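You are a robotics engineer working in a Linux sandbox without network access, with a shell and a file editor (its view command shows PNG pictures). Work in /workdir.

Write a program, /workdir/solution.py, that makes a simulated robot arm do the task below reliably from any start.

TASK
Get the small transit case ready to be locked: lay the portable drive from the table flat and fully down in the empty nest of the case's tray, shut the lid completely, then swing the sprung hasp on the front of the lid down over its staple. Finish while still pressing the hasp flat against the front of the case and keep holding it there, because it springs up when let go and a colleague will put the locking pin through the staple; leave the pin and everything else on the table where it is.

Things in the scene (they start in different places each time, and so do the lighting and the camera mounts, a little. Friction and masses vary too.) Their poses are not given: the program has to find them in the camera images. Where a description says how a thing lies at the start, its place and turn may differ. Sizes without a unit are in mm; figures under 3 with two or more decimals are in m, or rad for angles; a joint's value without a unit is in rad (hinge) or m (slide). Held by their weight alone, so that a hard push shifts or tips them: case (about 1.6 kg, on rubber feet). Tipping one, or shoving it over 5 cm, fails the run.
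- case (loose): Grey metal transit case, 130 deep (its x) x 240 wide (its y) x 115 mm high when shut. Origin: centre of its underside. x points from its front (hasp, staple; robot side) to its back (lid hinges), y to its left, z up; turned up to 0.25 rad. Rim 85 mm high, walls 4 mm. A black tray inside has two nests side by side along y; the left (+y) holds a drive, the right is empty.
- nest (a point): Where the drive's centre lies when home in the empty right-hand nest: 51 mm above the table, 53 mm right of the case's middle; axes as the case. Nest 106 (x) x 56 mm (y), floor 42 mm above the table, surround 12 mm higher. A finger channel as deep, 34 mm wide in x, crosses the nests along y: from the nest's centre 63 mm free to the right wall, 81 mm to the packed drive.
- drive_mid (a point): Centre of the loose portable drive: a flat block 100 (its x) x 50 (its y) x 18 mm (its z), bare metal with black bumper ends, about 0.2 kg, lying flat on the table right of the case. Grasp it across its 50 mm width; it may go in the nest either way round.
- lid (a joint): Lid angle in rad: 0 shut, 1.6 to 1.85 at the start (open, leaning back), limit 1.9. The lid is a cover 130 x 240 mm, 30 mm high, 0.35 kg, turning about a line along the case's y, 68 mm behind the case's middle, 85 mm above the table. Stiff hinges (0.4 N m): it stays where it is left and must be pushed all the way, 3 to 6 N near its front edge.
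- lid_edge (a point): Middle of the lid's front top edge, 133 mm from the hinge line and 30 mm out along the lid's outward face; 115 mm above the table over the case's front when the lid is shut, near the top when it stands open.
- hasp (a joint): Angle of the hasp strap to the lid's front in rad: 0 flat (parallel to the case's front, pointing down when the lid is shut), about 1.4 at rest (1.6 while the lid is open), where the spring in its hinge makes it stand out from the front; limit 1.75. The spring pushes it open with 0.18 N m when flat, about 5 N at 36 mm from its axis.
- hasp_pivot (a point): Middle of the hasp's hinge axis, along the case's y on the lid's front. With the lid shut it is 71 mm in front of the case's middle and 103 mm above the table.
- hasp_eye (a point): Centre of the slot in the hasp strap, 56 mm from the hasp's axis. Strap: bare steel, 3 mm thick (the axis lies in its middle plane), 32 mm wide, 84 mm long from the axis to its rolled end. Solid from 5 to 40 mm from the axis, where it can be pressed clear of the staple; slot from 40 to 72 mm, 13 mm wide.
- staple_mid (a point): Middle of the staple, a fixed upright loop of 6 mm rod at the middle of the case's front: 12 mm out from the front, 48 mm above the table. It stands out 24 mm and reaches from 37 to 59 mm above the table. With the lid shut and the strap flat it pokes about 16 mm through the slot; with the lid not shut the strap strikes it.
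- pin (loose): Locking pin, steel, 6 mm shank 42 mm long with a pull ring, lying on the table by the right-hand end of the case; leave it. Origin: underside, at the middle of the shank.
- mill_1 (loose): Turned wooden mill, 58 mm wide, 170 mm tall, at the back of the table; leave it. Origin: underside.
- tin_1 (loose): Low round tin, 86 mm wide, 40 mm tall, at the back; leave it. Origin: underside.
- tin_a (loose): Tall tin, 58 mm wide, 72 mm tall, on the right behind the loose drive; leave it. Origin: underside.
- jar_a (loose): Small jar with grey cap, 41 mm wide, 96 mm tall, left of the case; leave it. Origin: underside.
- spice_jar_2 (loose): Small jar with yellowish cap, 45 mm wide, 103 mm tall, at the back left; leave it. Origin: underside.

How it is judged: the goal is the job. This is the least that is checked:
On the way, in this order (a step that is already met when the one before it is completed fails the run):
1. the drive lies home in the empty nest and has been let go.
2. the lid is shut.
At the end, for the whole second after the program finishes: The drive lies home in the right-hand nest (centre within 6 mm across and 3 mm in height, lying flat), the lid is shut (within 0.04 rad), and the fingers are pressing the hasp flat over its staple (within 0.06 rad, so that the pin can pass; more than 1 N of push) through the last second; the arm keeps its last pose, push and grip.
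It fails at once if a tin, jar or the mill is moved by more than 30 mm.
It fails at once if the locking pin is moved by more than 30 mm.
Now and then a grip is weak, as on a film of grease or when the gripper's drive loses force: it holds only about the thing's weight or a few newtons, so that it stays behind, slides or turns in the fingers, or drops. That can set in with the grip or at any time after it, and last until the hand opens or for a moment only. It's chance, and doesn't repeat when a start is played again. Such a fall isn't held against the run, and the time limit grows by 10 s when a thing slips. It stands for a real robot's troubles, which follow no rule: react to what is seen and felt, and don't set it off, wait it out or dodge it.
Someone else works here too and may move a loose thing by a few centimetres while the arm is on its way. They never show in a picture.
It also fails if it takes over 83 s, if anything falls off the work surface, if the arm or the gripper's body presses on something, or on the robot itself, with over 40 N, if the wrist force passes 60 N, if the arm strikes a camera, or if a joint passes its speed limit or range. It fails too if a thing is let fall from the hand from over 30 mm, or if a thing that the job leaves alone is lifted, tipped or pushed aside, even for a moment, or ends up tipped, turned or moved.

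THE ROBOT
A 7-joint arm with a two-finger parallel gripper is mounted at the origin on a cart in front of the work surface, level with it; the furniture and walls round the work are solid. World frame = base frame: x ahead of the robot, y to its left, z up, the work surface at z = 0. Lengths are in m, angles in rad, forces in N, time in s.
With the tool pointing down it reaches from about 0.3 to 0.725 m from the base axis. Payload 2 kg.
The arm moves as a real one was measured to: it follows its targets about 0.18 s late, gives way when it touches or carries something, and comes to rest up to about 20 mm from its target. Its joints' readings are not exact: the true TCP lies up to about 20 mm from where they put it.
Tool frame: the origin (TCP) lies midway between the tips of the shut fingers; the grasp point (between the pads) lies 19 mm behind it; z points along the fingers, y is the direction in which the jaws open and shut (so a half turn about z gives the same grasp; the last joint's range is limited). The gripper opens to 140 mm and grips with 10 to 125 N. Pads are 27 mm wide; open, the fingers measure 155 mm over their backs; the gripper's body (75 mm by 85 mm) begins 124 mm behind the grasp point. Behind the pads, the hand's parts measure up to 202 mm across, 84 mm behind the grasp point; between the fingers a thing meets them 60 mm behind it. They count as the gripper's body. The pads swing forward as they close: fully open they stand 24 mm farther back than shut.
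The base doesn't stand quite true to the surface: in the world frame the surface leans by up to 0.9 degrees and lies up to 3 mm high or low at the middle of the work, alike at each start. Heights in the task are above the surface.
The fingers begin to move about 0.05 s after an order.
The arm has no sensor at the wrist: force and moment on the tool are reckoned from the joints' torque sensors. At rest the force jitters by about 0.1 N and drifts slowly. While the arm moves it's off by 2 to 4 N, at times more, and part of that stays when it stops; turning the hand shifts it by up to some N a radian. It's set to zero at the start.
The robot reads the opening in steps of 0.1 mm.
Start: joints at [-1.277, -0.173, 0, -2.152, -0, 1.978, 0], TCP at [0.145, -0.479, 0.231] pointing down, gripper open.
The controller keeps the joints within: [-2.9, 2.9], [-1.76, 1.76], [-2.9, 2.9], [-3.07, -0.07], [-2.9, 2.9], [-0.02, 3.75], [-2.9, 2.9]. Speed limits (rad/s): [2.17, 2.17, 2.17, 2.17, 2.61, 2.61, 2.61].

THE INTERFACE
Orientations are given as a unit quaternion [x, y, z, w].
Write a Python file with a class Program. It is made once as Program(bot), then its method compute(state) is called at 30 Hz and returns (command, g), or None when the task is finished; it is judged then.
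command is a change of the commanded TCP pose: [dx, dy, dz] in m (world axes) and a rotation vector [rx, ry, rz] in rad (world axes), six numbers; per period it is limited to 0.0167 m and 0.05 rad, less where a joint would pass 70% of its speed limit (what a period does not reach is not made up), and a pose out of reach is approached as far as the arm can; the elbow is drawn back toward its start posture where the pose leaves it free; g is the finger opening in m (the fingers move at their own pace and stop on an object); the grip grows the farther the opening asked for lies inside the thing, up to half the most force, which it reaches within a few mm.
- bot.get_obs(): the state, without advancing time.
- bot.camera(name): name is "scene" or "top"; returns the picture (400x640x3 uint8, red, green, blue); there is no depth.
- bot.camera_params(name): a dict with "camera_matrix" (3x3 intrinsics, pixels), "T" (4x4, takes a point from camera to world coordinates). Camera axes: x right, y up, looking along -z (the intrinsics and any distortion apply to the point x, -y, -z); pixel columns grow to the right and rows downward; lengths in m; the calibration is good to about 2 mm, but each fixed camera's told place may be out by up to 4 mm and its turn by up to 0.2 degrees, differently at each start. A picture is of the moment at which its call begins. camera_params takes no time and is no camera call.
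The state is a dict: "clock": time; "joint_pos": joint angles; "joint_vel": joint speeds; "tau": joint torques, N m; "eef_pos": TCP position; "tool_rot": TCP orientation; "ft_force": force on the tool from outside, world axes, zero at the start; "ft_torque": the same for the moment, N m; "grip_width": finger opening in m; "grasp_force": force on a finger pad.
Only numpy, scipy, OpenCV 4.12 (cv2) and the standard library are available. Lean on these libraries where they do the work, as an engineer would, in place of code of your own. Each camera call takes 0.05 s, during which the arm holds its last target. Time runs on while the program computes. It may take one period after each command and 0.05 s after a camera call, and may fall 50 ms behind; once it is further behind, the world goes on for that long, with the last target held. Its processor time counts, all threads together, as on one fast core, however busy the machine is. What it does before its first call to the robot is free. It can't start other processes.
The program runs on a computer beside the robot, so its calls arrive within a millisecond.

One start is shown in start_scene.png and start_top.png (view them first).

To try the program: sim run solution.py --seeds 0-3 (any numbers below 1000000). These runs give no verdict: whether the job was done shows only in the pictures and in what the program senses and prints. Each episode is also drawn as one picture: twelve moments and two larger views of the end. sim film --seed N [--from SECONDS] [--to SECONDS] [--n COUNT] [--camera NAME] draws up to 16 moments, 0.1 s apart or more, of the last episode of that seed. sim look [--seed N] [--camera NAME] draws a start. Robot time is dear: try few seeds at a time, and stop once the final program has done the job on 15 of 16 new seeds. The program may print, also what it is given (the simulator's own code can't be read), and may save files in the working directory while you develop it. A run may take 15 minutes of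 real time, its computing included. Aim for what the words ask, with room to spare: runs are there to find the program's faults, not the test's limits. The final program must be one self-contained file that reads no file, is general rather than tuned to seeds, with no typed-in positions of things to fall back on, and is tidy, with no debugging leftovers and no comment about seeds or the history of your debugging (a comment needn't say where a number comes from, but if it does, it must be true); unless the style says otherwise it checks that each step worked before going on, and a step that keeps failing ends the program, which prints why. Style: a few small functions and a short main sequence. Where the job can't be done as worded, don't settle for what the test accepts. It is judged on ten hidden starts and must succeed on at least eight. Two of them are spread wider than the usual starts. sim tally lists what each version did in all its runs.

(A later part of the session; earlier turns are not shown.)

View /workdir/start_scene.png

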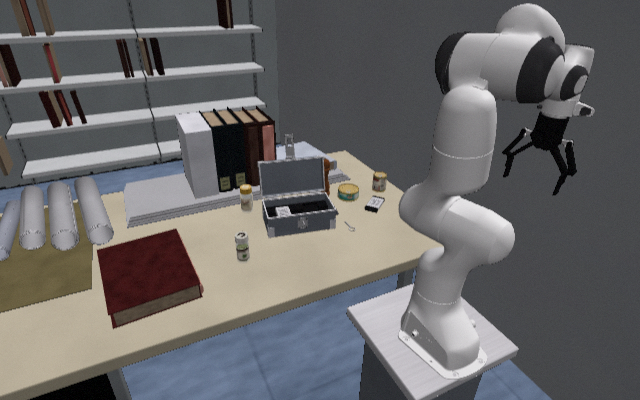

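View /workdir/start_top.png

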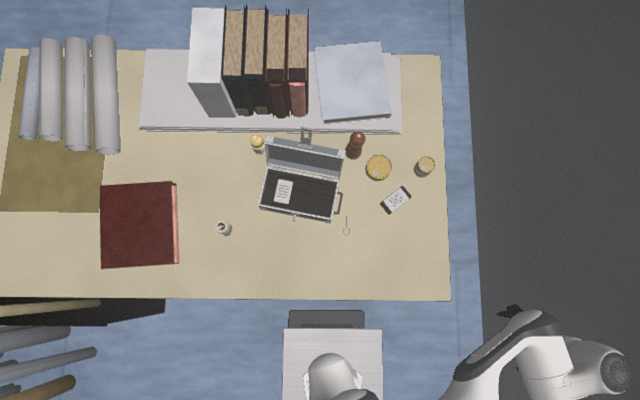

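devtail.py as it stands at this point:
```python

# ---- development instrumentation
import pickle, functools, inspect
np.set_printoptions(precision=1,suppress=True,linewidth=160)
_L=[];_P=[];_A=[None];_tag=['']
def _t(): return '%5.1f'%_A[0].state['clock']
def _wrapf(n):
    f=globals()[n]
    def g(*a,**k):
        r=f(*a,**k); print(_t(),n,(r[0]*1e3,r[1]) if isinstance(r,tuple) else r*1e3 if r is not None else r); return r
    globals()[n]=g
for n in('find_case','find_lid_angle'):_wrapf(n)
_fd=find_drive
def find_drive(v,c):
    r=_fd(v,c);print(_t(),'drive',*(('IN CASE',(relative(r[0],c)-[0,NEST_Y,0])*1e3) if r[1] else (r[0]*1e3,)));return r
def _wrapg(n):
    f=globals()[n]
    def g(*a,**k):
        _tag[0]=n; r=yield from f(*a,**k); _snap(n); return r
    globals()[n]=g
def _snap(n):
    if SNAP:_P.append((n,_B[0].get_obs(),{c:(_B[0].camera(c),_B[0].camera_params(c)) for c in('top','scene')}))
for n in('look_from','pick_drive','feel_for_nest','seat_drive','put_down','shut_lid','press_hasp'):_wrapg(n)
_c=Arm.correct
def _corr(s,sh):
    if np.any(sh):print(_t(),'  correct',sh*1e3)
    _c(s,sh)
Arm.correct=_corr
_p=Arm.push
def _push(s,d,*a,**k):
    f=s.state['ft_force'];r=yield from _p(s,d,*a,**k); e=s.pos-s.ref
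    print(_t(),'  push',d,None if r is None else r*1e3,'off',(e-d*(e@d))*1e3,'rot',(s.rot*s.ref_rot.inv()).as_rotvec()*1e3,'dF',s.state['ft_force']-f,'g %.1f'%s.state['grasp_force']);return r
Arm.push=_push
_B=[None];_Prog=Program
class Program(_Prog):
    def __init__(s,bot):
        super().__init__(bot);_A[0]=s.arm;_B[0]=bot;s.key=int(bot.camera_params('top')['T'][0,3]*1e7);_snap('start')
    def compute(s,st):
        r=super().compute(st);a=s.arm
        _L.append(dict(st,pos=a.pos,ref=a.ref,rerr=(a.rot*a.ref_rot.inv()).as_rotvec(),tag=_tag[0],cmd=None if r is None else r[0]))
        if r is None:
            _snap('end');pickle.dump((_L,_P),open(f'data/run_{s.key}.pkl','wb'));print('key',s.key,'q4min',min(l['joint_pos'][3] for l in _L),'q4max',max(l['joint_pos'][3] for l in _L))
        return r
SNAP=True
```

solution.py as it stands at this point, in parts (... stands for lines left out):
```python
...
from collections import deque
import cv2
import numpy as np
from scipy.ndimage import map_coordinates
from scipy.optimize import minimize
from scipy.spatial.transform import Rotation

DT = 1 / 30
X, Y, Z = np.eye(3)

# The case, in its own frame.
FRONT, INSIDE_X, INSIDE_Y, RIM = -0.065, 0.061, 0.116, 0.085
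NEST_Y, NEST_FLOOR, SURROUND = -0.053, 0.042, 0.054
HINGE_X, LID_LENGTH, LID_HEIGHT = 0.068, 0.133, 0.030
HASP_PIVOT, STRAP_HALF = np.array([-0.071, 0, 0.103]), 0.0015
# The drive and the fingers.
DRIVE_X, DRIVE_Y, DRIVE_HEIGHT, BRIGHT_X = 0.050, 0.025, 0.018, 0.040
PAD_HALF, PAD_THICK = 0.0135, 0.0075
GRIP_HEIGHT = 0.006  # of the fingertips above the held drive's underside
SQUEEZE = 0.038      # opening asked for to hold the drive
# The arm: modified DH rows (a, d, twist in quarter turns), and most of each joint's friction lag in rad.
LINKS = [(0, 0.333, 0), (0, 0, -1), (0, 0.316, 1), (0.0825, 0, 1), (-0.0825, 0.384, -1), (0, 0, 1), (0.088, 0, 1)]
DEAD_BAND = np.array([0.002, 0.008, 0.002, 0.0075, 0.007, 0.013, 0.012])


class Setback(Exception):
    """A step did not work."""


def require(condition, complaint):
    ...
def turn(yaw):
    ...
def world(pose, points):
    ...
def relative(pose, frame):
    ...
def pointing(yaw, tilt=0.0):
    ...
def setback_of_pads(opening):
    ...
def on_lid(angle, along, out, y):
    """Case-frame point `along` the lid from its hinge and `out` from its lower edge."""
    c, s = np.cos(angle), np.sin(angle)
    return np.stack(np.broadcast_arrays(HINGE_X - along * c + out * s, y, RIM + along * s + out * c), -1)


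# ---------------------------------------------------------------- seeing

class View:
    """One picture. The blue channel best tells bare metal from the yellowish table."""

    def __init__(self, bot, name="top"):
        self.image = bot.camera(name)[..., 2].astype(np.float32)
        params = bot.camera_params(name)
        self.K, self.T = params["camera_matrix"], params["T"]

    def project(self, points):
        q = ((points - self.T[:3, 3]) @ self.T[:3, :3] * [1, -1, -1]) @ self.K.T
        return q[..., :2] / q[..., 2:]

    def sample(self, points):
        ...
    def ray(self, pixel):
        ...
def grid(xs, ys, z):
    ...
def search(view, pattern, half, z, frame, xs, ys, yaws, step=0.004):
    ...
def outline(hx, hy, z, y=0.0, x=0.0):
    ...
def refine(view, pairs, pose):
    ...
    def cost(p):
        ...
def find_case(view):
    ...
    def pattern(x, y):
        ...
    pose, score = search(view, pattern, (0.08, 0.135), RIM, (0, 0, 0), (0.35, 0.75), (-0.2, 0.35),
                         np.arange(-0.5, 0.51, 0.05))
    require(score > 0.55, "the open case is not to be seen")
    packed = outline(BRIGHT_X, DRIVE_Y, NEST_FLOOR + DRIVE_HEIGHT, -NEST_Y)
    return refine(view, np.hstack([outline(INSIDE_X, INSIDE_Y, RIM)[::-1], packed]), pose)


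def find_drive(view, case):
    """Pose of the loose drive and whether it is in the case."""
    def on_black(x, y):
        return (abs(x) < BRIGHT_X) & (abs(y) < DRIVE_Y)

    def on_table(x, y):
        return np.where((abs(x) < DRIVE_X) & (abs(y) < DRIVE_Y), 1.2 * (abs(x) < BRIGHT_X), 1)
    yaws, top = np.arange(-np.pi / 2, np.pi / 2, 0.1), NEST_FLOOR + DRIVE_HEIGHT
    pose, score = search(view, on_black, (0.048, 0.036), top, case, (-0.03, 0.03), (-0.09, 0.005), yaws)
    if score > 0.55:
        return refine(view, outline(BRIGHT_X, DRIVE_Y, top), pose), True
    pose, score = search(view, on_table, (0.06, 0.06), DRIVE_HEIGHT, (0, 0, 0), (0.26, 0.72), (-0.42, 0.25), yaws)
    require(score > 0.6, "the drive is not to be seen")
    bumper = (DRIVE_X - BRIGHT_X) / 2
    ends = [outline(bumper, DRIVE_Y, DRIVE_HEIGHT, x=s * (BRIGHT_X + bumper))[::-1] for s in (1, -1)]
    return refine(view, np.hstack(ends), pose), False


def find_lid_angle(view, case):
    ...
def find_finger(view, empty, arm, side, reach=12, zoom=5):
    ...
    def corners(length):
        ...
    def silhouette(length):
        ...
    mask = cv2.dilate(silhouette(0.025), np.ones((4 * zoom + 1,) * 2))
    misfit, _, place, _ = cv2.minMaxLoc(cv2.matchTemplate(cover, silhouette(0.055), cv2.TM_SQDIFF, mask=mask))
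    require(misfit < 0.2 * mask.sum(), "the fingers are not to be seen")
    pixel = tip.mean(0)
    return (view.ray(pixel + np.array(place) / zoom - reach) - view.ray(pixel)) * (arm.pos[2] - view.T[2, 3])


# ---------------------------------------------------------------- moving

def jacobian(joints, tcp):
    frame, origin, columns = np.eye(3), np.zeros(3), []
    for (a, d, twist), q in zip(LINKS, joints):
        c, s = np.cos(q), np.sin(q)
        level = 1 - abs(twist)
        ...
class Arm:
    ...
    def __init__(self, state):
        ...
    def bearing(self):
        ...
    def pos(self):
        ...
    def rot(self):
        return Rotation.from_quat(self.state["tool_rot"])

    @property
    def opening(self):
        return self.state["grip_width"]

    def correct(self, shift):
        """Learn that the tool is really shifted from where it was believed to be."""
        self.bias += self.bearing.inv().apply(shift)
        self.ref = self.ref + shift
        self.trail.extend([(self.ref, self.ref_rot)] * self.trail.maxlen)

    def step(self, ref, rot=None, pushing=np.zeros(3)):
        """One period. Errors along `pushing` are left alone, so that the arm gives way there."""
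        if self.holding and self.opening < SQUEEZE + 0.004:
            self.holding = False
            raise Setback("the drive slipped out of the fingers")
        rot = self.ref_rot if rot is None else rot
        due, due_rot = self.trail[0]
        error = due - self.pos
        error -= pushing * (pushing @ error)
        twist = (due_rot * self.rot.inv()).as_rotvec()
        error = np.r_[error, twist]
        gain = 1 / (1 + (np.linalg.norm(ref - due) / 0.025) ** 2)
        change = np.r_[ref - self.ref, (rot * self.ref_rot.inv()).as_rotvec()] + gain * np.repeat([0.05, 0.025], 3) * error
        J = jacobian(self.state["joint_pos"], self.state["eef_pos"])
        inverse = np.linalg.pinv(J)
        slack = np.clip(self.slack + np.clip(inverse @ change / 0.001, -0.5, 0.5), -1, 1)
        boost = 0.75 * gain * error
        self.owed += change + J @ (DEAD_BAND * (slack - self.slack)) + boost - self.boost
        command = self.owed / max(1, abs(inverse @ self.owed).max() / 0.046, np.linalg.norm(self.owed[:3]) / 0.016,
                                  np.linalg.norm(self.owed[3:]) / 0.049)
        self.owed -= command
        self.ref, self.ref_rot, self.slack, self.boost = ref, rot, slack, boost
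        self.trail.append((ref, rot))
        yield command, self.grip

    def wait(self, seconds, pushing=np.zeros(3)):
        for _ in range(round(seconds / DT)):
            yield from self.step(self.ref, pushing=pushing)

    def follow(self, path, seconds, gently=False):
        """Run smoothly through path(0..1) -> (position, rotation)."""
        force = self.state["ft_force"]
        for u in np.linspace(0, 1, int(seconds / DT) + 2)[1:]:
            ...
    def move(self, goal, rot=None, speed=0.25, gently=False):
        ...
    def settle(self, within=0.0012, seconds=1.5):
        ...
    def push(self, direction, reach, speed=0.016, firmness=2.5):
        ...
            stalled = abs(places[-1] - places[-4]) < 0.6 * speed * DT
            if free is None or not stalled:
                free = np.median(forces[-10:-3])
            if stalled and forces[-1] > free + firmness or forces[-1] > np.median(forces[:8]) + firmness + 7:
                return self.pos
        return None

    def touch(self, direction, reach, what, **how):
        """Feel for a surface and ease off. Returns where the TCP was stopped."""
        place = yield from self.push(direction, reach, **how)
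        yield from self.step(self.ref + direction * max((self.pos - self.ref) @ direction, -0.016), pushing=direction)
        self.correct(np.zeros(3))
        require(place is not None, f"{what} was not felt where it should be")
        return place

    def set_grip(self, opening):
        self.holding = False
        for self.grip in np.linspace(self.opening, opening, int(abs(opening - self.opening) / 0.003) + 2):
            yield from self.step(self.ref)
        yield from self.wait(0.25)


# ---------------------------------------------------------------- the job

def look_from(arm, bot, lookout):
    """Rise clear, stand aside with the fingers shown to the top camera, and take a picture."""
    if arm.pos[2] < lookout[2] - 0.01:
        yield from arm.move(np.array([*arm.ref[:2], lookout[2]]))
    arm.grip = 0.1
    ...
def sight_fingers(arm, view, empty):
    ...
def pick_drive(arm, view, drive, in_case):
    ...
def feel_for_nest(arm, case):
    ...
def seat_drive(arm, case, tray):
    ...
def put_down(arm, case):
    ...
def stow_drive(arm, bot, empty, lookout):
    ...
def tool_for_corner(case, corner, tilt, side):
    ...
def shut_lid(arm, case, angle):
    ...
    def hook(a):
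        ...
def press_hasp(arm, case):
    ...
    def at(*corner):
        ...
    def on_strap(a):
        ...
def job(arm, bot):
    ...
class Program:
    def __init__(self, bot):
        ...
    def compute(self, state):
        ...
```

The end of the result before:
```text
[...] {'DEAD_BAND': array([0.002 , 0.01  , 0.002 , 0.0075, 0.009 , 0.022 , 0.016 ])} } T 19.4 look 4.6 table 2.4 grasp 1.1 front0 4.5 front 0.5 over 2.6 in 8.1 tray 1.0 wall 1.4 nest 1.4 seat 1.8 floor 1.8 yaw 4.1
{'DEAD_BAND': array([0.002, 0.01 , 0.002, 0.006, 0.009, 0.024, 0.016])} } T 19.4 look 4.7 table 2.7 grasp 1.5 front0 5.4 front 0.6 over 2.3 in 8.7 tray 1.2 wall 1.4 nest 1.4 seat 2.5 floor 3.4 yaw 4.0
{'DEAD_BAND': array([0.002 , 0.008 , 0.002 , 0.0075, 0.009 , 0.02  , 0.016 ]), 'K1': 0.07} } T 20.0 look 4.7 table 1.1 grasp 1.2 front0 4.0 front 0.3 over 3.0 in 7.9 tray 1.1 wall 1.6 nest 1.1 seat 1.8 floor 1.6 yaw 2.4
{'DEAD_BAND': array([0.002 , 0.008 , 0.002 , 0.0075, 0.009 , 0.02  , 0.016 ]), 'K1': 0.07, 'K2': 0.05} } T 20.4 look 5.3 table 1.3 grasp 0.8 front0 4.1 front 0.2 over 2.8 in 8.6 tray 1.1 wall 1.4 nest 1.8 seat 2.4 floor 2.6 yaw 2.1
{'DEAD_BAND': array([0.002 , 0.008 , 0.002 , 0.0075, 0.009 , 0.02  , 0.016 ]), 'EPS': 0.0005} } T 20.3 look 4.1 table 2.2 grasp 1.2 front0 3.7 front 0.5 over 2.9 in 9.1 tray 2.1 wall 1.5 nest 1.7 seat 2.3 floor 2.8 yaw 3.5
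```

```bash
cd /workdir; cp solution.py v2.py; python3 - <<'E'
s=open('solution.py').read()
def rep(a,b):
    global s
    assert a in s,a
    s=s.replace(a,b)
rep("[0.002, 0.008, 0.002, 0.0075, 0.007, 0.013, 0.012]","[0.002, 0.009, 0.002, 0.0075, 0.009, 0.021, 0.016])\nYAW_TRIM = 0.011     # the hand really heads this far left of its reading\n#X")
rep("#X)\n","")
rep("[0.05, 0.025]","[0.06, 0.025]")
rep('return Rotation.from_quat(self.state["tool_rot"])','return turn(YAW_TRIM) * Rotation.from_quat(self.state["tool_rot"])')
rep('''    """One picture. The blue channel best tells bare metal from the yellowish table."""

    def __init__(self, bot, name="top"):
        self.image = bot.camera(name)[..., 2].astype(np.float32)
        params = bot.camera_params(name)
''','''    """One colour of a top picture. On the yellowish table, metal shows best in blue, paint in red."""

    def __init__(self, bot, colour=BLUE):
        self.image = bot.camera("top")[..., colour].astype(np.float32)
        params = bot.camera_params("top")
''')
rep("X, Y, Z = np.eye(3)\n","X, Y, Z = np.eye(3)\nRED, BLUE = 0, 2\n")
rep("FRONT, INSIDE_X, INSIDE_Y, RIM = -0.065, 0.061, 0.116, 0.085","FRONT, SIDE, INSIDE_X, INSIDE_Y, RIM = -0.065, 0.120, 0.061, 0.116, 0.085")
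rep('''def find_drive(view, case):''','''def find_shut_case(view, near):
    """Pose of the shut case, from its grey lid."""
    top = RIM + LID_HEIGHT
    pose, score = search(view, lambda x, y: (abs(x) > -FRONT) | (abs(y) > SIDE), (0.085, 0.14), top, near,
                         (-0.06, 0.06), (-0.06, 0.06), np.arange(-0.3, 0.31, 0.05))
    require(score > 0.5, "the shut case is not to be seen")
    return refine(view, outline(-FRONT, SIDE, top)[::-1], pose)


def find_drive(view, case):''')
a=s.index("    def touch(");b=s.index("    def set_grip(")
s=s[:a]+'''    def touch(self, direction, reach, what, **how):
        """Feel for a surface and ease off. Returns where the TCP was stopped."""
        place = yield from self.push(direction, reach, **how)
        overrun = direction * ((self.ref - self.pos) @ direction)
        self.owed[:3] -= overrun
        self.restart(self.ref - overrun)
        require(place is not None, f"{what} was not felt where it should be")
        return place

'''+s[b:]
a=s.index("    def correct(");b=s.index("    def step(")
s=s[:a]+'''    def restart(self, ref):
        self.ref = ref
        self.trail.extend([(ref, self.ref_rot)] * self.trail.maxlen)

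    def correct(self, shift):
        """Learn that the tool is really shifted from where it was believed to be."""
        self.bias += self.bearing.inv().apply(shift)
        self.restart(self.ref + shift)

'''+s[b:]
rep('''    def wait(self, seconds, pushing=np.zeros(3)):
        for _ in range(round(seconds / DT)):
            yield from self.step(self.ref, pushing=pushing)''','''    def wait(self, seconds):
        for _ in range(round(seconds / DT)):
            yield from self.step(self.ref)''')
a=s.index("# ---------------------------------------------------------------- the job")
s=s[:a]+'''# ---------------------------------------------------------------- the steps

def hand_in(arm, case):
    """Where the TCP is being led, in the case's frame."""
    return np.array([*relative(np.array([*arm.ref[:2], 0]), case)[:2], arm.ref[2]])


def tool_for_corner(case, corner, tilt, side):
    """Tool pose that puts the fingertips' far (side 1) or near (-1) corner on a case-frame point."""
    return world(case, corner - side * PAD_HALF * np.array([np.cos(tilt), 0, np.sin(tilt)])), pointing(case[2], tilt)


def pick_drive(arm, view, drive, in_case):
    """Straddle the drive, feel for what it lies on, grip it across its middle and lift it."""
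    opening, floor = (0.072, SURROUND) if in_case else (0.09, 0.0)
    behind = setback_of_pads(opening)
    drive = relative(drive, np.zeros(3))
    sight = view.ray(view.project(arm.pos))
    arm.grip = opening
    yield from arm.move(world(drive, [0, 0, 0.13]), pointing(drive[2]))
    yield from arm.settle(0.005)
    yield from arm.move(world(drive, [0, 0, floor + 0.035 - behind]), speed=0.1, gently=True)
    place = yield from arm.touch(-Z, 0.055, "the surface beside the drive", speed=0.02)
    height = place[2] + behind
    if in_case:
        floor = min(NEST_FLOOR, SURROUND, key=lambda z: abs(z - height))
    require(abs(height - floor) < 0.022, "the fingers came down on something")
    arm.correct((floor - height) * sight)

    tips = max(floor + GRIP_HEIGHT, SURROUND - 0.004) if in_case else GRIP_HEIGHT
    yield from arm.move(world(drive, [0, 0, tips - setback_of_pads(2 * DRIVE_Y)]))
    yield from arm.settle()
    yield from arm.set_grip(SQUEEZE)
    require(SQUEEZE + 0.005 < arm.opening < 2 * DRIVE_Y + 0.002, "the drive is not between the fingers")
    arm.holding = True
    yield from arm.move(world(drive, [0, 0, RIM + 0.03 if in_case else 0.055]), speed=0.1)


def feel_for_nest(arm, case, leeway):
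    """Touch the case's front with the drive, then the tray, then the right wall with a finger.

    Returns the TCP's place with the drive square over the nest and level with its surround.
    `leeway` is how far from its usual height the drive may sit in the fingers.
    """
    ahead, left = turn(case[2]).apply([X, Y])
    entry, stand_off = NEST_Y - 0.011, FRONT - DRIVE_X - 0.024
    _, y, z = hand_in(arm, case)
    yield from arm.move(world(case, [stand_off + 0.005, max(y, -0.195), z]), pointing(case[2]), gently=True)
    yield from arm.move(world(case, [stand_off - 0.005, entry, z]), speed=0.15, gently=True)
    yield from arm.move(world(case, [stand_off, entry, 0.055]), speed=0.1, gently=True)
    place = yield from arm.touch(ahead, 0.036, "the case's front")
    x = (place - world(case, [FRONT - DRIVE_X, 0, 0])) @ ahead
    require(abs(x) < 0.014, "the drive is off-centre in the hand, or the case has moved")

    yield from arm.move(world(case, [x + FRONT - DRIVE_X - 0.015, entry, RIM + 0.025]))
    yield from arm.move(world(case, [x, entry, RIM + 0.025]), speed=0.15, gently=True)
    yield from arm.settle(0.003)
    yield from arm.move(world(case, [x, entry, SURROUND + 0.02]), speed=0.04, gently=True)
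    tray = (yield from arm.touch(-Z, 0.03, "the tray"))[2]
    usual = SURROUND + GRIP_HEIGHT - setback_of_pads(2 * DRIVE_Y)
    require(abs(tray - usual) < leeway, "the drive has slid or turned in the fingers, or met something")

    yield from arm.move(world(case, [x, entry - 0.005, tray + 0.012]), speed=0.025)
    place = yield from arm.touch(-left, 0.028, "the case's right wall")
    y = (place - world(case, [0, DRIVE_Y + PAD_THICK - INSIDE_Y, 0])) @ left
    require(abs(y) < 0.014, "the case has moved")
    return world(case, [x, NEST_Y + y, tray])


def seat_drive(arm, case, nest):
    """Lower the drive into the nest, trying round about if it catches, and let go."""
    for offset in turn(case[2]).apply(0.003 * np.array([0 * X, X, -X, Y, -Y])):
        yield from arm.move(nest + offset + 0.012 * Z, speed=0.04)
        yield from arm.settle()
        place = yield from arm.touch(-Z, 0.03, "the nest's floor", speed=0.012)
        if nest[2] - place[2] > GRIP_HEIGHT - 0.0015:
            yield from arm.set_grip(0.068)
            return
    raise Setback("the drive does not go into the nest")


def put_down(arm, case):
    """Lay the held drive on the table in front of the case, to start afresh."""
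    x, y, z = hand_in(arm, case)
    if x > FRONT - DRIVE_X + 0.03 and abs(y) < INSIDE_Y:
        z = RIM + 0.04
        yield from arm.move(world(case, [x, y, z]))
    x = FRONT - DRIVE_X - 0.04
    yield from arm.move(world(case, [x, y, z]))
    yield from arm.move(world(case, [x, y, 0.04]), speed=0.1, gently=True)
    yield from arm.touch(-Z, 0.045, "the table", speed=0.025)


def shut_lid(arm, case, angle):
    """Hook the shut fingers behind the lid, beside the hasp, draw it over and press it down."""
    y, overlap, above = 0.088, 0.026, 0.26
    far = np.linalg.norm(world(case, on_lid(angle, LID_LENGTH, LID_HEIGHT, y))[:2])
    tilt = np.interp(far, [0.62, 0.82], [0.2, 0.48])  # leaning the fingers out adds reach

    def hook(a):
        slope = min(a, np.pi / 2 - tilt)
        corner = on_lid(a, LID_LENGTH, LID_HEIGHT, y) + overlap * np.array([np.cos(slope), 0, -np.sin(slope)])
        return tool_for_corner(case, corner, tilt, -1)
    start, rot = hook(angle)
    behind = start + turn(case[2]).apply(0.016 * X)
    arm.grip = 0.0
    yield from arm.move(world(case, [-0.05, y, above]), rot)
    yield from arm.move(np.array([*behind[:2], above]), speed=0.2, gently=True)
    yield from arm.move(behind, speed=0.08, gently=True)
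    yield from arm.move(start, speed=0.04, gently=True)
    yield from arm.follow(lambda u: hook(angle + u * (0.14 - angle)), 3.3, gently=True)
    place = yield from arm.touch(-Z, 0.035, "the shut lid", firmness=6.0)
    sunk = hook(0)[0][2] - place[2]
    require(-0.004 < sunk < 0.012, "the lid does not go right down")
    arm.correct(sunk * Z)
    yield from arm.move(arm.ref + 0.03 * Z)


def press_hasp(arm, case):
    """Feel for the case's front, then sweep the strap down with the fingertips and lean on it."""
    tilt, beside, ahead = 0.18, 0.07, turn(case[2]).apply(X)

    def at(*corner):
        return tool_for_corner(case, np.array(corner), tilt, 1)

    def on_strap(a):
        along, out = np.array([[-np.sin(a), 0, -np.cos(a)], [-np.cos(a), 0, np.sin(a)]])
        return at(*HASP_PIVOT + (0.033 - 0.003 * a) * along + STRAP_HALF * out)
    arm.grip = 0.008
    yield from arm.move(*at(FRONT - 0.026, beside, 0.145))
    yield from arm.move(*at(FRONT - 0.022, beside, 0.068), speed=0.08, gently=True)
    yield from arm.wait(0.2)
    place = yield from arm.touch(ahead, 0.036, "the case's front")
    arm.correct(((at(FRONT, beside, 0)[0] - place) @ ahead) * ahead)

    yield from arm.move(*at(FRONT - 0.025, beside, 0.135))
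    yield from arm.move(*at(FRONT - 0.033, 0, 0.135))
    yield from arm.move(*on_strap(1.9))
    yield from arm.settle(0.002)
    yield from arm.follow(lambda u: on_strap(1.9 - 1.6 * u), 2.5, gently=True)
    # Dragging a little downward keeps the lid shut and the case on its feet.
    place = yield from arm.push(np.cos(0.25) * ahead - np.sin(0.25) * Z, 0.03, speed=0.01, firmness=1.5)
    require(place is not None, "the hasp did not come up against the case")
    for _ in range(15):
        yield np.zeros(6), arm.grip
    gap = (on_strap(0)[0] - arm.pos) @ ahead
    print('gap', gap * 1e3, arm.state['grasp_force'])
    require(-0.004 < gap < 0.002, "the hasp does not lie flat")
    require(arm.state["grasp_force"] > 2, "the hasp is not being pressed")


# ---------------------------------------------------------------- the job

def persist(step, recover, tries):
    for tries_left in reversed(range(tries)):
        try:
            return (yield from step())
        except Setback as trouble:
            require(tries_left, f"after {tries} tries, {trouble}")
            print(f"Trying again: {trouble}.")
        yield from recover()


class Program:
    def __init__(self, bot):
        self.bot, self.arm = bot, Arm(bot.get_obs())
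        self.first_view = self.view = self.case = self.lookout = None
        self.steps = self.job()

    def compute(self, state):
        self.arm.state = state
        try:
            return next(self.steps, None)
        except Setback as trouble:
            print(f"Stopped: {trouble}.")
            return None

    def job(self):
        self.first_view = View(self.bot)
        self.case = find_case(self.first_view)
        drive, _ = find_drive(self.first_view, self.case)
        self.lookout = np.array([0.44, min(drive[1] - 0.13, -0.3), 0.13])
        yield from self.look()
        yield from persist(self.stow_drive, self.recover_drive, 4)
        yield from persist(self.close_case, self.recover_lid, 2)
        yield from persist(lambda: press_hasp(self.arm, self.case), self.recover_hasp, 2)

    def look(self, clear=0.14):
        """Withdraw at height `clear`, stand aside with the fingers in view, and take a picture."""
        arm = self.arm
        if arm.ref[2] < clear - 0.015:
            yield from arm.move(np.array([*arm.ref[:2], clear]), speed=0.15)
        x, y, z = hand_in(arm, self.case)
        if x > -0.03 and abs(y) < SIDE:
            yield from arm.move(world(self.case, [-0.035, y, z]))
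        arm.grip = 0.1
        yield from arm.move(self.lookout, pointing(0, 0.55))
        yield from arm.wait(0.4)
        self.view = View(self.bot)

    def drive_is_home(self, within):
        self.case = find_case(self.view)
        x, y, yaw = abs(relative(find_drive(self.view, self.case)[0], self.case) - [0, NEST_Y, 0])
        return max(x + DRIVE_Y * yaw, y + DRIVE_X * yaw) < within

    def stow_drive(self):
        if self.drive_is_home(0.002):  # so near the nest's middle that it cannot rest on an edge
            return
        drive, in_case = find_drive(self.view, self.case)
        self.arm.correct(find_hand(self.view, self.first_view, self.arm))
        yield from pick_drive(self.arm, self.view, drive, in_case)
        if abs(relative(drive, self.case)[1]) > SIDE + 0.1:  # the arm does not hide the case yet
            self.case = find_case(View(self.bot))
        nest = yield from feel_for_nest(self.arm, self.case, 0.016 if in_case else 0.007)
        yield from seat_drive(self.arm, self.case, nest)
        yield from self.look()
        require(self.drive_is_home(0.0048), "the drive is not seen in its nest")

    def recover_drive(self):
        if self.arm.holding:
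            try:
                yield from put_down(self.arm, self.case)
            except Setback as trouble:
                print(f"While putting the drive down: {trouble}.")
            yield from self.arm.set_grip(0.072)
        yield from self.look()

    def close_case(self):
        self.case = find_case(self.view)
        yield from shut_lid(self.arm, self.case, find_lid_angle(self.view, self.case))

    def recover_lid(self):
        yield from self.look(clear=0.27)

    def recover_hasp(self):
        yield from self.arm.move(self.arm.ref + turn(self.case[2]).apply([-0.025, 0, 0.01]))
        yield from self.look(clear=0.16)
        self.case = find_shut_case(View(self.bot, RED), self.case)
'''
rep('''# ---------------------------------------------------------------- moving''','''def find_hand(view, empty, arm):
    return np.mean([find_finger(view, empty, arm, side) for side in (1, -1)], axis=0)


# ---------------------------------------------------------------- moving''')
open('solution.py','w').write(s)
s=open('devtail.py').read()
rep("('look_from','pick_drive'","('pick_drive'")
rep("'find_case','find_lid_angle'","'find_shut_case','find_lid_angle'")
rep("r=_fd(v,c);print(_t(),'drive',","r=_fd(v,c);v is _V[0] or print(_t(),'case',c*1e3,'drive',")
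rep(";return r\n",";_V[0]=v;return r\n") if False else None
s=s.replace("else (r[0]*1e3,)));return r","else (r[0]*1e3,)));_V[0]=v;return r").replace("_L=[];","_V=[None];_L=[];")
rep("        r=super().compute(st);a=s.arm\n","        r=super().compute(st);a=s.arm\n        r=inject(s,r)\n")
s+="def inject(s,r): return r\n"
s=s.replace("    def compute(s,st):","    def look(s,*a,**k):\n        _tag[0]='look';yield from super().look(*a,**k);_snap('look')\n    def compute(s,st):")
open('devtail.py','w').write(s)
E
sed -n 1,35p solution.py; cat solution.py devtail.py > dev.py; sim run dev.py --seeds 5-7
```

```text
"""Lay the drive in the case's empty nest, shut the lid and hold the hasp flat.

The top camera finds the case, the drive and the fingers. The last millimetres are found by
touch. Lengths are in m. Steps are generators that yield one command per control period.
"""
from collections import deque

import cv2
import numpy as np
from scipy.ndimage import map_coordinates
from scipy.optimize import minimize
from scipy.spatial.transform import Rotation

DT = 1 / 30
X, Y, Z = np.eye(3)
RED, BLUE = 0, 2

# The case, in its own frame.
FRONT, SIDE, INSIDE_X, INSIDE_Y, RIM = -0.065, 0.120, 0.061, 0.116, 0.085
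NEST_Y, NEST_FLOOR, SURROUND = -0.053, 0.042, 0.054
HINGE_X, LID_LENGTH, LID_HEIGHT = 0.068, 0.133, 0.030
HASP_PIVOT, STRAP_HALF = np.array([-0.071, 0, 0.103]), 0.0015
# The drive and the fingers.
DRIVE_X, DRIVE_Y, DRIVE_HEIGHT, BRIGHT_X = 0.050, 0.025, 0.018, 0.040
PAD_HALF, PAD_THICK = 0.0135, 0.0075
GRIP_HEIGHT = 0.006  # of the fingertips above the held drive's underside
SQUEEZE = 0.038      # opening asked for to hold the drive
# The arm: modified DH rows (a, d, twist in quarter turns), and most of each joint's friction lag in rad.
LINKS = [(0, 0.333, 0), (0, 0, -1), (0, 0.316, 1), (0.0825, 0, 1), (-0.0825, 0.384, -1), (0, 0, 1), (0.088, 0, 1)]
DEAD_BAND = np.array([0.002, 0.009, 0.002, 0.0075, 0.009, 0.021, 0.016])
YAW_TRIM = 0.011     # the hand really heads this far left of its reading


class Setback(Exception):
    """A step did not work."""
seed 5: ran (54.26 s, 0.23 s of it while the program computed)
  peaks (forces smoothed over 0.04 s; joint_speed as a share of its limit): {'wrist_N': 12.43, 'joint_speed': 0.5}
  printed:
      0.1 case [ 532.3   64.  -113.3] drive [ 540.4 -197.7  -13.6]
      2.6 case [ 532.2   64.  -112.6] drive [ 540.4 -197.6  -13.5]
      2.6   correct [-3.8 11.8  0. ]
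      7.2   push [-0. -0. -1.] [ 540.8 -198.2    2. ] off [ 0.3 -0.6  0. ] rot [ 5.7 -2.5  0.4] dF [-3.3  2.   5.2] g 2.0
      7.2   correct [  1.3  -3.  -10.2]
     15.6   push [ 1.  -0.1  0. ] [412.2  13.   52.4] off [-0.  -0.3 -2.6] rot [ 1.6 10.1  0.5] dF [-3.2  0.8 -0.8] g 62.5
     20.1   push [-0. -0. -1.] [527.2   0.2  57.9] off [ 0.6 -0.   0. ] rot [-0.3 -0.1 -0.9] dF [ 0.5 -1.1  4.2] g 62.7
     22.2   push [-0.1 -1.  -0. ] [526.9 -22.5  71.3] off [ 3.  -0.3  1.3] rot [-0.7 -5.5  1.1] dF [ 1.4  4.  -0.5] g 64.6
     27.1   push [-0. -0. -1.] [528.4   8.3  46.2] off [0.9 0.1 0. ] rot [ 1.  -0.1  0.3] dF [0.9 2.9 4. ] g 62.7
     31.3 case [ 532.2   63.9 -112.5] drive IN CASE [ 1.4  0.1 -4.3]
     31.3 find_lid_angle 1630.0000000000007
     40.9   push [-0. -0. -1.] [518.3 151.5 114.3] off [-3.2 -2.2  0. ] rot [-4.4  7.9 -2.2] dF [-4.9 -0.9  8.6] g 3.8
     40.9   correct [0.  0.  4.2]
     45.2   push [ 1.  -0.1  0. ] [463.5 140.5  64.4] off [-0.2 -1.6 -1.2] rot [-1.5  4.4 -6.2] dF [-3.7  2.7  2.5] g 1.5
     45.2   correct [-1.4  0.2 -0. ]
     52.2   push [ 1.  -0.1 -0.2] [447.6  74.3  66.7] off [-0.2  0.9 -1.1] rot [ 0.7  2.8 -3.2] dF [-4.8  4.2  2.1] g 4.1
    gap -0.5509559021501846 4.240237981266546
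    key 2625204 q4min -2.747621013044353 q4max -1.701417682062018
seed 6: ran (56.99 s, 0.16 s of it while the program computed)
  peaks (forces smoothed over 0.04 s; joint_speed as a share of its limit): {'wrist_N': 11.02, 'joint_speed': 0.6}
  printed:
      0.1 case [517.4 167.4 -62.9] drive [  544.3  -250.1 -1112.6]
      2.5 case [517.4 167.4 -62.3] drive [  544.3  -250.1 -1115.4]
      2.5   correct [ 0.7 11.   0. ]
      7.9   push [-0. -0. -1.] [ 544.3 -250.9    1.3] off [ 0.  -0.8  0. ] rot [ 2.7 -0.3  2.8] dF [-0.4  0.1  5.3] g 2.2
      7.9   correct [ 1.2 -3.1 -9.5]
     16.8   push [ 1.  -0.1  0. ] [399.6 109.9  53.3] off [-0.  -0.7 -1.7] rot [ 1.2 12.6 -0.4] dF [-1.9  0.7  1.1] g 62.7
     21.3   push [-0. -0. -1.] [514.4 103.3  56.1] off [ 0.  -0.1  0. ] rot [-0.3  2.2 -1. ] dF [-1.5 -0.5  2.3] g 63.0
     23.6   push [-0.1 -1.  -0. ] [515.   83.8  68.9] off [ 1.8 -0.1  0.8] rot [ 3.3 -4.3  0.1] dF [-0.9  4.6  0. ] g 66.5
     28.4   push [-0. -0. -1.] [516.3 114.6  44.1] off [1.2 0.2 0. ] rot [0.5 0.3 0.2] dF [0.2 0.8 3.6] g 63.0
     33.1 case [517.3 167.3 -61.4] drive IN CASE [ 1.4 -0.1  5.3]
     33.1 find_lid_angle 1790.000000000001
     43.3   push [-0. -0. -1.] [498.9 254.7 114.9] off [-3.  -1.8  0. ] rot [-4.3  6.3 -1.8] dF [-3.9 -2.3  8.9] g 3.5
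     43.3   correct [0.  0.  4.1]
     47.9   push [ 1.  -0.1  0. ] [448.1 240.1  64.3] off [-0.1 -1.6 -1.3] rot [-4.4  2.9 -4. ] dF [-3.1  0.7  1. ] g 1.5
     47.9   correct [-4.7  0.3 -0. ]
     54.9   push [ 1.  -0.1 -0.2] [431.9 173.3  67.2] off [-0.1  0.8 -0.7] rot [-1.5  1.1  0.9] dF [-4.7  0.8  3.1] g 3.9
    gap -0.22864302379232646 3.9955087017369806
    key 2712969 q4min -2.786377913583926 q4max -1.6249125659478114
seed 7: ran (75.53 s, 0.33 s of it while the program computed)
  peaks (forces smoothed over 0.04 s; joint_speed as a share of its limit): {'wrist_N': 12.29, 'joint_speed': 0.52}
  printed:
      0.1 case [ 585.8   74.8 -136.2] drive [ 505.9 -249.3  602.1]
      2.5 case [ 585.8   74.7 -136.2] drive [ 505.9 -249.2  607. ]
      2.5   correct [ 0.1 11.1  0. ]
      7.0   push [-0. -0. -1.] [ 506.3 -249.5    2.4] off [ 0.5 -0.3  0. ] rot [ 7.7 -1.7 -1.4] dF [-2.7  0.2  8.6] g 2.9
      7.0   correct [  1.2  -3.7 -10.6]
    Trying again: the drive slipped out of the fingers.
     12.8 case [ 585.8   74.8 -136.3] drive [ 492.1 -230.3  604.7]
     12.8   correct [ 0.3 -0.   0. ]
     17.9   push [-0. -0. -1.] [ 492.4 -230.6   -8.8] off [ 0.3 -0.2  0. ] rot [ 3.7 -0.3 -1.9] dF [-2.9  1.6  5.8] g 3.2
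     17.9   correct [-0.1  0.2  0.6]
    Trying again: the drive slipped out of the fingers.
     22.6 case [ 585.8   74.8 -136.1] drive [ 486.3 -219.6  596.4]
     22.6   correct [-0.3  0.   0. ]
     27.7   push [-0. -0. -1.] [ 486.5 -219.9   -8.4] off [ 0.3 -0.3  0. ] rot [ 3.3 -0.5 -1.8] dF [-1.2  0.6  3.1] g 3.2
     27.7   correct [-0.   0.1  0.2]
     34.8   push [ 1.  -0.1  0. ] [466.5  26.2  54.1] off [-0.  -0.3 -0.9] rot [-3.1  6.9  0.9] dF [-3.2 -1.  -1.2] g 62.4
     39.2   push [-0. -0. -1.] [581.3  10.9  59.2] off [ 0.8 -0.   0. ] rot [-0.7 -0.4 -0.6] dF [0.1 0.8 4.8] g 62.6
     41.6   push [-0.1 -1.  -0. ] [579.5 -10.9  71.5] off [ 2.  -0.3  0.3] rot [ 2.2 -4.   0.1] dF [ 0.5  2.9 -2.5] g 65.5
     46.5   push [-0. -0. -1.] [582.9  19.7  47.5] off [1.3 0.1 0. ] rot [ 1.1 -0.6  0.1] dF [ 1.6 -0.2  3.5] g 62.8
     51.1 case [ 585.7   74.9 -135.2] drive IN CASE [ 1.4 -0.3  2.1]
     51.1 find_lid_angle 1820.0000000000007
     61.0   push [-0. -0. -1.] [574.2 163.8 116.5] off [-2.4 -1.1  0. ] rot [-2.6  6.8 -1.7] dF [-5.5 -0.9  6.6] g 4.2
     61.0   correct [0.  0.  3.3]
     65.7   push [ 1.  -0.1  0. ] [523.4 153.2  65.3] off [-0.1 -0.8 -0.2] rot [-5.   3.3 -2. ] dF [-4.6  0.2  0.3] g 1.2
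     65.7   correct [-5.9  0.8 -0. ]
     73.4   push [ 1.  -0.1 -0.2] [501.1  87.   66.7] off [-0.2  0.6 -1.1] rot [-0.6  2.3 -1.6] dF [-7.2  1.1  2.6] g 4.3
    gap -0.24488345186402602 4.322394049777358
    key 2895346 q4min -2.688880722129856 q4max -1.5102285706969463
seed 5 drawn, picture: /workdir/pics/film_25_5.png
seed 6 drawn, picture: /workdir/pics/film_25_6.png
seed 7 drawn, picture: /workdir/pics/film_25_7.png
3 run
```

```bash
cd /workdir; python3 - <<'E'
import pickle,numpy as np
np.set_printoptions(precision=1,suppress=True,linewidth=160)
log,pics=pickle.load(open('data/run_2895346.pkl','rb'))
for l in log[::2]:
    if 8.2<l['clock']<11 or 19.3<l['clock']<20.8 or 29.2<l['clock']<31: print('%.2f'%l['clock'],l['pos']*1e3,l['ref']*1e3,l['ft_force'],round(l['grip_width']*1e3,1),round(l['grasp_force'],1))
E
sim film --seed 7 --from 8.8 --to 11 --n 8
```

```text
8.25 [ 508.8 -250.7    6.4] [ 505.9 -249.2    4.1] [-2.   0.2  0.1] 90.0 0.0
8.32 [ 508.7 -250.9    6.4] [ 505.9 -249.2    4.1] [-2.2 -0.2  0.3] 90.0 0.0
8.38 [ 508.5 -251.2    6.3] [ 505.9 -249.2    4.1] [-1.4 -0.2  0.5] 90.0 0.0
8.45 [ 508.2 -251.4    6.2] [ 505.9 -249.2    4.1] [-1.6 -0.3  0.4] 90.0 0.0
8.52 [ 507.8 -251.4    6. ] [ 505.9 -249.2    4.1] [-1.6 -0.6  0.7] 90.0 0.0
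8.58 [ 507.5 -251.1    5.7] [ 505.9 -249.2    4.1] [-1.5 -0.9  1. ] 90.0 0.0
8.65 [ 507.3 -250.8    5.5] [ 505.9 -249.2    4.1] [-1.7 -1.1  0.6] 90.0 0.0
8.72 [ 507.2 -250.4    5.3] [ 505.9 -249.2    4.1] [-1.5 -1.   0.5] 90.0 0.0
8.78 [ 507.2 -250.1    5.2] [ 505.9 -249.2    4.1] [-1.5 -1.   0.6] 90.0 0.0
8.85 [ 507.2 -250.     5.2] [ 505.9 -249.2    4.1] [-1.5 -0.8  0.3] 90.0 0.0
8.92 [ 507.1 -250.1    5.1] [ 505.9 -249.2    4.1] [-1.4 -0.8  0.1] 88.2 0.0
8.98 [ 507.  -250.2    5.1] [ 505.9 -249.2    4.1] [-1.4 -0.5  0.3] 82.5 0.0
9.05 [ 506.8 -250.4    5. ] [ 505.9 -249.2    4.1] [-1.4 -0.2  0.2] 76.7 0.0
9.12 [ 506.6 -250.4    4.9] [ 505.9 -249.2    4.1] [-1.6 -0.1  0.1] 70.9 0.0
9.18 [ 506.4 -250.3    4.8] [ 505.9 -249.2    4.1] [-1.6 -0.   0.1] 65.3 0.0
9.25 [ 506.6 -250.3    4.8] [ 505.9 -249.2    4.1] [-1.3 -0.8  0.4] 59.5 0.0
9.32 [ 507.  -250.5    4.9] [ 505.9 -249.2    4.1] [-2.4 -0.  -0.1] 53.7 0.1
9.38 [ 507.4 -250.6    5.3] [ 505.9 -249.2    4.1] [-5.7  0.5  5.1] 48.4 25.2
9.45 [ 507.5 -250.6    6. ] [ 505.9 -249.2    4.1] [-2.9 -0.1 -0.4] 46.4 62.3
9.52 [ 507.1 -250.2    5.7] [ 505.9 -249.2    4.1] [-3.2  0.   2.8] 46.4 62.7
9.58 [ 507.1 -250.2    5.7] [ 505.9 -249.2    4.1] [-3.   0.5  1.9] 46.4 62.6
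9.65 [ 507.  -250.1    5.6] [ 505.9 -249.2    4.1] [-2.1 -0.2  0.9] 48.9 21.6
9.72 [ 506.7 -250.     5.4] [ 505.9 -249.2    4.6] [-2.8 -0.4  2.1] 49.3 12.2
9.78 [ 506.6 -249.9    5.3] [ 505.9 -249.2    8.3] [-2.6 -0.3  1.8] 49.4 11.5
9.85 [ 506.5 -249.9    5.2] [ 505.9 -249.2   14.7] [-2.6 -0.7  1.9] 49.4 11.5
9.92 [ 506.5 -249.8    5.3] [ 505.9 -249.2   22.9] [-2.6 -0.4  0.9] 49.4 11.4
9.98 [ 506.2 -249.7    6. ] [ 505.9 -249.2   31.8] [-2.7 -0.1 -0.4] 49.4 10.7
10.05 [ 505.4 -249.3    8.4] [ 505.9 -249.2   40.5] [-1.9  0.3 -0.7] 49.4 10.0
10.12 [ 504.6 -249.    13.1] [ 505.9 -249.2   47.9] [-3.   0.9 -1.9] 49.4 7.0
10.18 [ 504.8 -249.2   20.8] [ 505.9 -249.2   49.8] [-3.8 -0.6 -2.6] 38.2 0.0
10.25 [ 504.8 -249.1   30.2] [ 505.9 -249.2   55.3] [-2.7  0.6 -1.6] 37.9 0.0
10.32 [ 505.1 -249.1   39.7] [ 505.9 -249.2   63.4] [-2.  -0.5  0.1] 37.9 0.0
10.38 [ 505.1 -248.9   47.9] [ 505.9 -249.2   73.6] [-3.3 -0.1  0. ] 37.9 0.0
10.45 [ 504.7 -248.6   55. ] [ 505.9 -249.2   85. ] [-2.6  2.4 -0.4] 37.9 0.0
10.52 [ 504.1 -248.4   62. ] [ 505.9 -249.2   96.9] [-2.7  1.9 -1. ] 37.9 0.0
10.58 [ 503.8 -248.4   69.6] [ 505.9 -249.2  108.7] [-2.2  1.  -1.1] 37.9 0.0
10.65 [ 503.7 -248.5   78.5] [ 505.9 -249.2  119.6] [-2.1  0.2 -0.5] 37.9 0.0
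10.72 [ 503.9 -248.8   88.7] [ 505.9 -249.2  128.8] [-2.6 -0.9 -1.2] 37.9 0.0
10.78 [ 504.1 -249.1  100.1] [ 505.9 -249.2  135.7] [-2.6 -0.8  0.7] 37.9 0.0
10.85 [ 504.4 -249.4  111.8] [ 505.9 -249.2  139.5] [-1.8  0.2  0.3] 37.9 0.0
10.92 [ 504.7 -249.5  122.7] [ 505.8 -249.4  140. ] [-0.5  1.1  0.9] 37.9 0.0
10.98 [ 504.9 -249.5  131.8] [ 505.1 -250.8  139.9] [-1.4  1.2  0.4] 40.3 0.0
19.34 [ 492.4 -230.8    5.4] [ 492.1 -230.3    4.1] [-1.6 -0.  -0.8] 46.4 62.5
19.41 [ 492.5 -230.8    5.4] [ 492.1 -230.3    4.1] [-2.2  0.1 -0.4] 46.4 62.5
19.48 [ 492.5 -230.8    5.3] [ 492.1 -230.3    4.1] [-1.5 -0.1 -1.1] 49.5 8.9
19.54 [ 492.4 -230.8    5.2] [ 492.1 -230.3    6.1] [-1.7  0.  -1.1] 50.0 4.0
19.61 [ 492.3 -230.7    4.9] [ 492.1 -230.3   11.2] [-2.   0.1 -1. ] 50.0 3.6
19.68 [ 492.3 -230.7    4.9] [ 492.1 -230.3   18.6] [-2.3  0.2 -1. ] 50.0 3.6
19.74 [ 492.6 -230.8    5.4] [ 492.1 -230.3   27.3] [-2.4  0.9 -2.3] 50.0 3.3
19.81 [ 493.8 -231.2    7.8] [ 492.1 -230.3   36.2] [-2.7  0.5 -3.3] 50.0 2.3
19.88 [ 495.  -231.7   12.8] [ 492.1 -230.3   44.4] [-2.1  0.4 -2.3] 49.8 1.9
19.94 [ 496.5 -232.5   20.4] [ 492.1 -230.3   48.4] [-2.4  0.2 -1.3] 38.6 0.0
20.01 [ 497.3 -232.9   29.6] [ 492.1 -230.3   52.2] [-2.4  0.9  0.6] 37.9 0.0
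20.07 [ 497.6 -233.1   39. ] [ 492.1 -230.3   59. ] [-0.8 -0.   1.1] 37.9 0.0
20.14 [ 497.5 -233.    47.1] [ 492.1 -230.3   68.3] [-2.5  0.9  0.8] 37.9 0.0
20.21 [ 496.7 -232.6   53.7] [ 492.1 -230.3   79.2] [-1.1  1.5  1.2] 37.9 0.0
20.27 [ 495.4 -232.    59.7] [ 492.1 -230.3   90.9] [-0.8  0.8 -1.4] 37.9 0.0
20.34 [ 494.5 -231.7   66.5] [ 492.1 -230.3  102.9] [-2.3  0.1 -2. ] 37.9 0.0
20.41 [ 494.3 -231.8   74.7] [ 492.1 -230.3  114.3] [-2.4  0.3 -0.4] 37.9 0.0
20.48 [ 494.6 -232.1   84.7] [ 492.1 -230.3  124.5] [-2.8  0.4  0.2] 37.9 0.0
20.54 [ 495.  -232.5   96. ] [ 492.1 -230.3  132.6] [-2.9  0.7  1.1] 37.9 0.0
20.61 [ 495.4 -232.8  108. ] [ 492.1 -230.3  138. ] [-1.8  0.3  0.1] 37.9 0.0
20.68 [ 495.6 -233.1  119.6] [ 492.1 -230.3  140. ] [-2.5  0.2  0.8] 37.9 0.0
20.74 [ 495.5 -233.2  129.7] [ 491.8 -231.2  139.9] [-2.8 -1.6  2.4] 37.9 0.0
29.24 [ 486.4 -219.9    5.3] [ 486.3 -219.6    4.1] [-2.1  0.7  1.5] 46.4 62.6
29.31 [ 486.4 -219.9    5.3] [ 486.3 -219.6    6.1] [-2.1  0.7  1.6] 46.4 62.6
29.38 [ 486.4 -219.9    5.3] [ 486.3 -219.6   11.2] [-2.   0.7  1.7] 46.4 62.6
29.44 [ 486.4 -219.9    5.3] [ 486.3 -219.6   18.6] [-2.1  0.6  0.1] 46.4 62.5
29.51 [ 486.8 -220.     5.7] [ 486.3 -219.6   27.3] [-2.3  1.3 -2. ] 46.4 62.4
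29.57 [ 488.  -220.5    7.6] [ 486.3 -219.6   36.2] [-2.8  0.5 -2.3] 46.4 62.4
29.64 [ 489.  -220.9   11.7] [ 486.3 -219.6   44.4] [-3.6  0.1 -2.4] 46.4 62.4
29.71 [ 489.8 -221.2   18.2] [ 486.3 -219.6   50.8] [-3.2  0.6 -3.7] 46.4 62.4
29.77 [ 490.4 -221.5   26.7] [ 486.3 -219.6   54.5] [-3.4  0.2 -1.5] 46.4 62.4
29.84 [ 490.9 -221.7   36.1] [ 486.1 -219.2   55. ] [-2.9 -0.8 -1.5] 46.4 62.4
30.06 [ 490.6 -221.5   57.4] [ 484.8 -216.6   55. ] [-1.9  1.1 -0.5] 46.4 62.4
30.12 [ 490.7 -221.5   58.9] [ 482.3 -211.7   55. ] [-2.4  0.9  0.6] 46.4 62.4
30.19 [ 489.3 -220.7   57.6] [ 479.  -204.9   55. ] [-2.4  1.2  0.6] 46.4 62.4
30.26 [ 486.6 -218.4   54.9] [ 474.8 -196.6   55. ] [-2.9  0.1 -0.4] 46.4 62.4
30.32 [ 484.6 -215.    52.2] [ 470. -187.   55.] [-3.5 -1.  -2.1] 46.4 62.4
30.39 [ 483.4 -210.2   50.2] [ 464.8 -176.5   55. ] [-1.1 -1.1 -2.1] 46.4 62.4
30.46 [ 482.  -203.4   49.2] [ 459.3 -165.5   55. ] [-2.4 -0.4 -0.1] 46.4 62.4
30.52 [ 479.8 -194.8   49. ] [ 453.7 -154.4   55. ] [-1.8 -0.2 -1.9] 46.4 62.4
30.59 [ 476.4 -184.3   49.5] [ 448.2 -143.4   55. ] [-1.9 -1.7 -1.7] 46.4 62.4
30.66 [ 472.  -172.4   50.3] [ 443.  -132.9   55. ] [-2.2  0.8 -0.6] 46.4 62.4
30.73 [ 466.8 -160.    51.3] [ 438.2 -123.3   55. ] [-1.1  0.7 -2.5] 46.4 62.4
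30.79 [ 461.  -147.7   52.3] [ 434.  -114.9   55. ] [-1.4  0.8 -1.7] 46.4 62.4
30.86 [ 455.  -136.2   53.1] [ 430.6 -108.1   55. ] [-0.1 -0.4 -0.9] 46.4 62.4
30.93 [ 449.  -126.    53.9] [ 428.2 -103.3   55. ] [-1.   1.6 -1.6] 46.4 62.4
30.99 [ 443.3 -117.5   54.5] [ 426.9 -100.7   55. ] [-1.4  0.6 -0.8] 46.4 62.4
picture: /workdir/pics/part_0_7.png
```

View /workdir/pics/part_0_7.png

```bash
cd /workdir; sim tally
```

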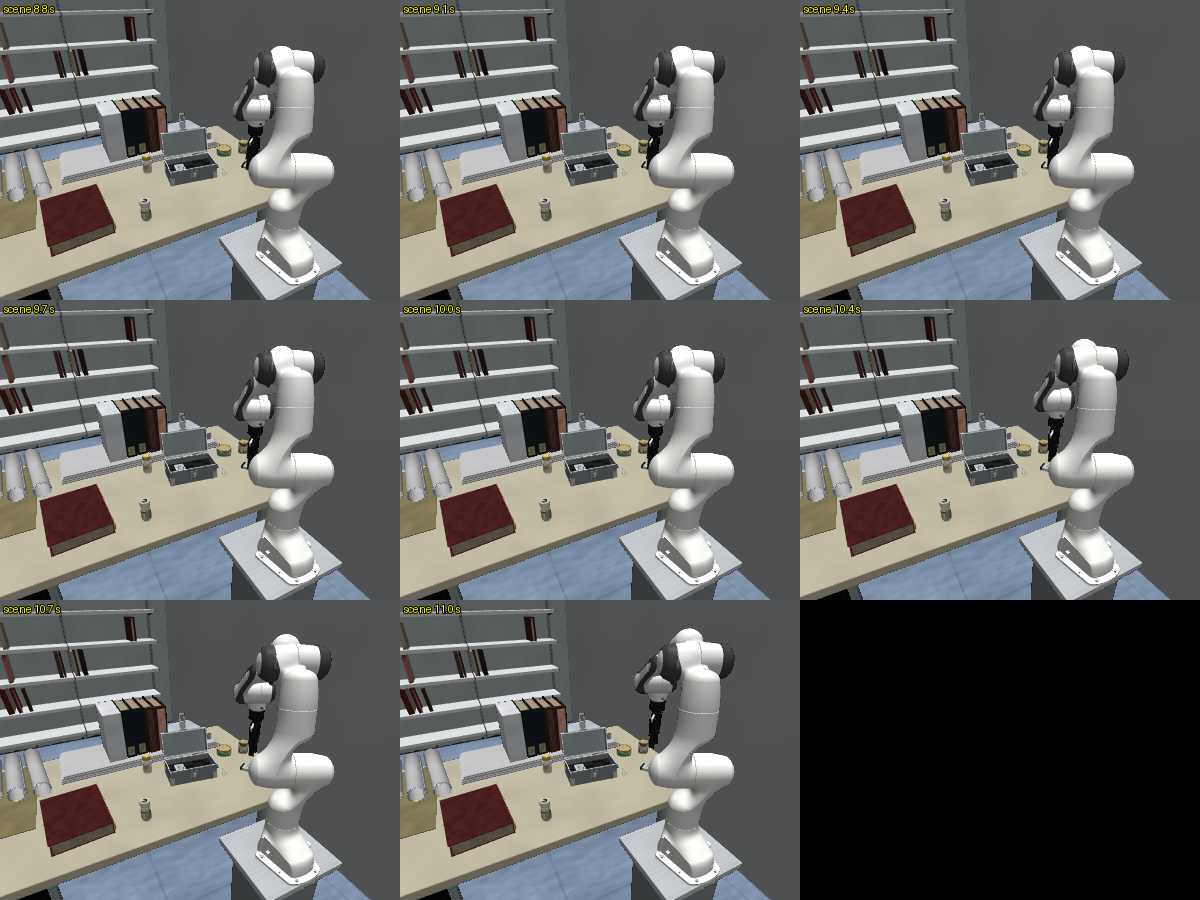

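```text
version 1, probe.py: 2 runs, on seeds 0-1; peak wrist force 0 N, highest fall 0 mm, largest shift of a thing to be left alone 0 mm
version 2, probe.py: 12 runs, on seeds 0-11; peak wrist force 0 N, highest fall 0 mm, largest shift of a thing to be left alone 0 mm
version 3, e1.py: 2 runs, on seeds 0-1; peak wrist force 15 N, highest fall 0 mm, largest shift of a thing to be left alone 0 mm
version 4, dev.py: 1 runs, on seeds 0; peak wrist force 10 N, highest fall 2 mm, largest shift of a thing to be left alone 0 mm
version 5, dev.py: 1 runs, on seeds 0; peak wrist force 8 N, highest fall 2 mm, largest shift of a thing to be left alone 0 mm
version 6, dev.py: 4 runs, on seeds 1-4; peak wrist force 13 N, highest fall 1 mm, largest shift of a thing to be left alone 0 mm
version 7, dev.py: 3 runs, on seeds 5-7; peak wrist force 12 N, highest fall 0 mm, largest shift of a thing to be left alone 0 mm
The program as it stands hasn't run.
```

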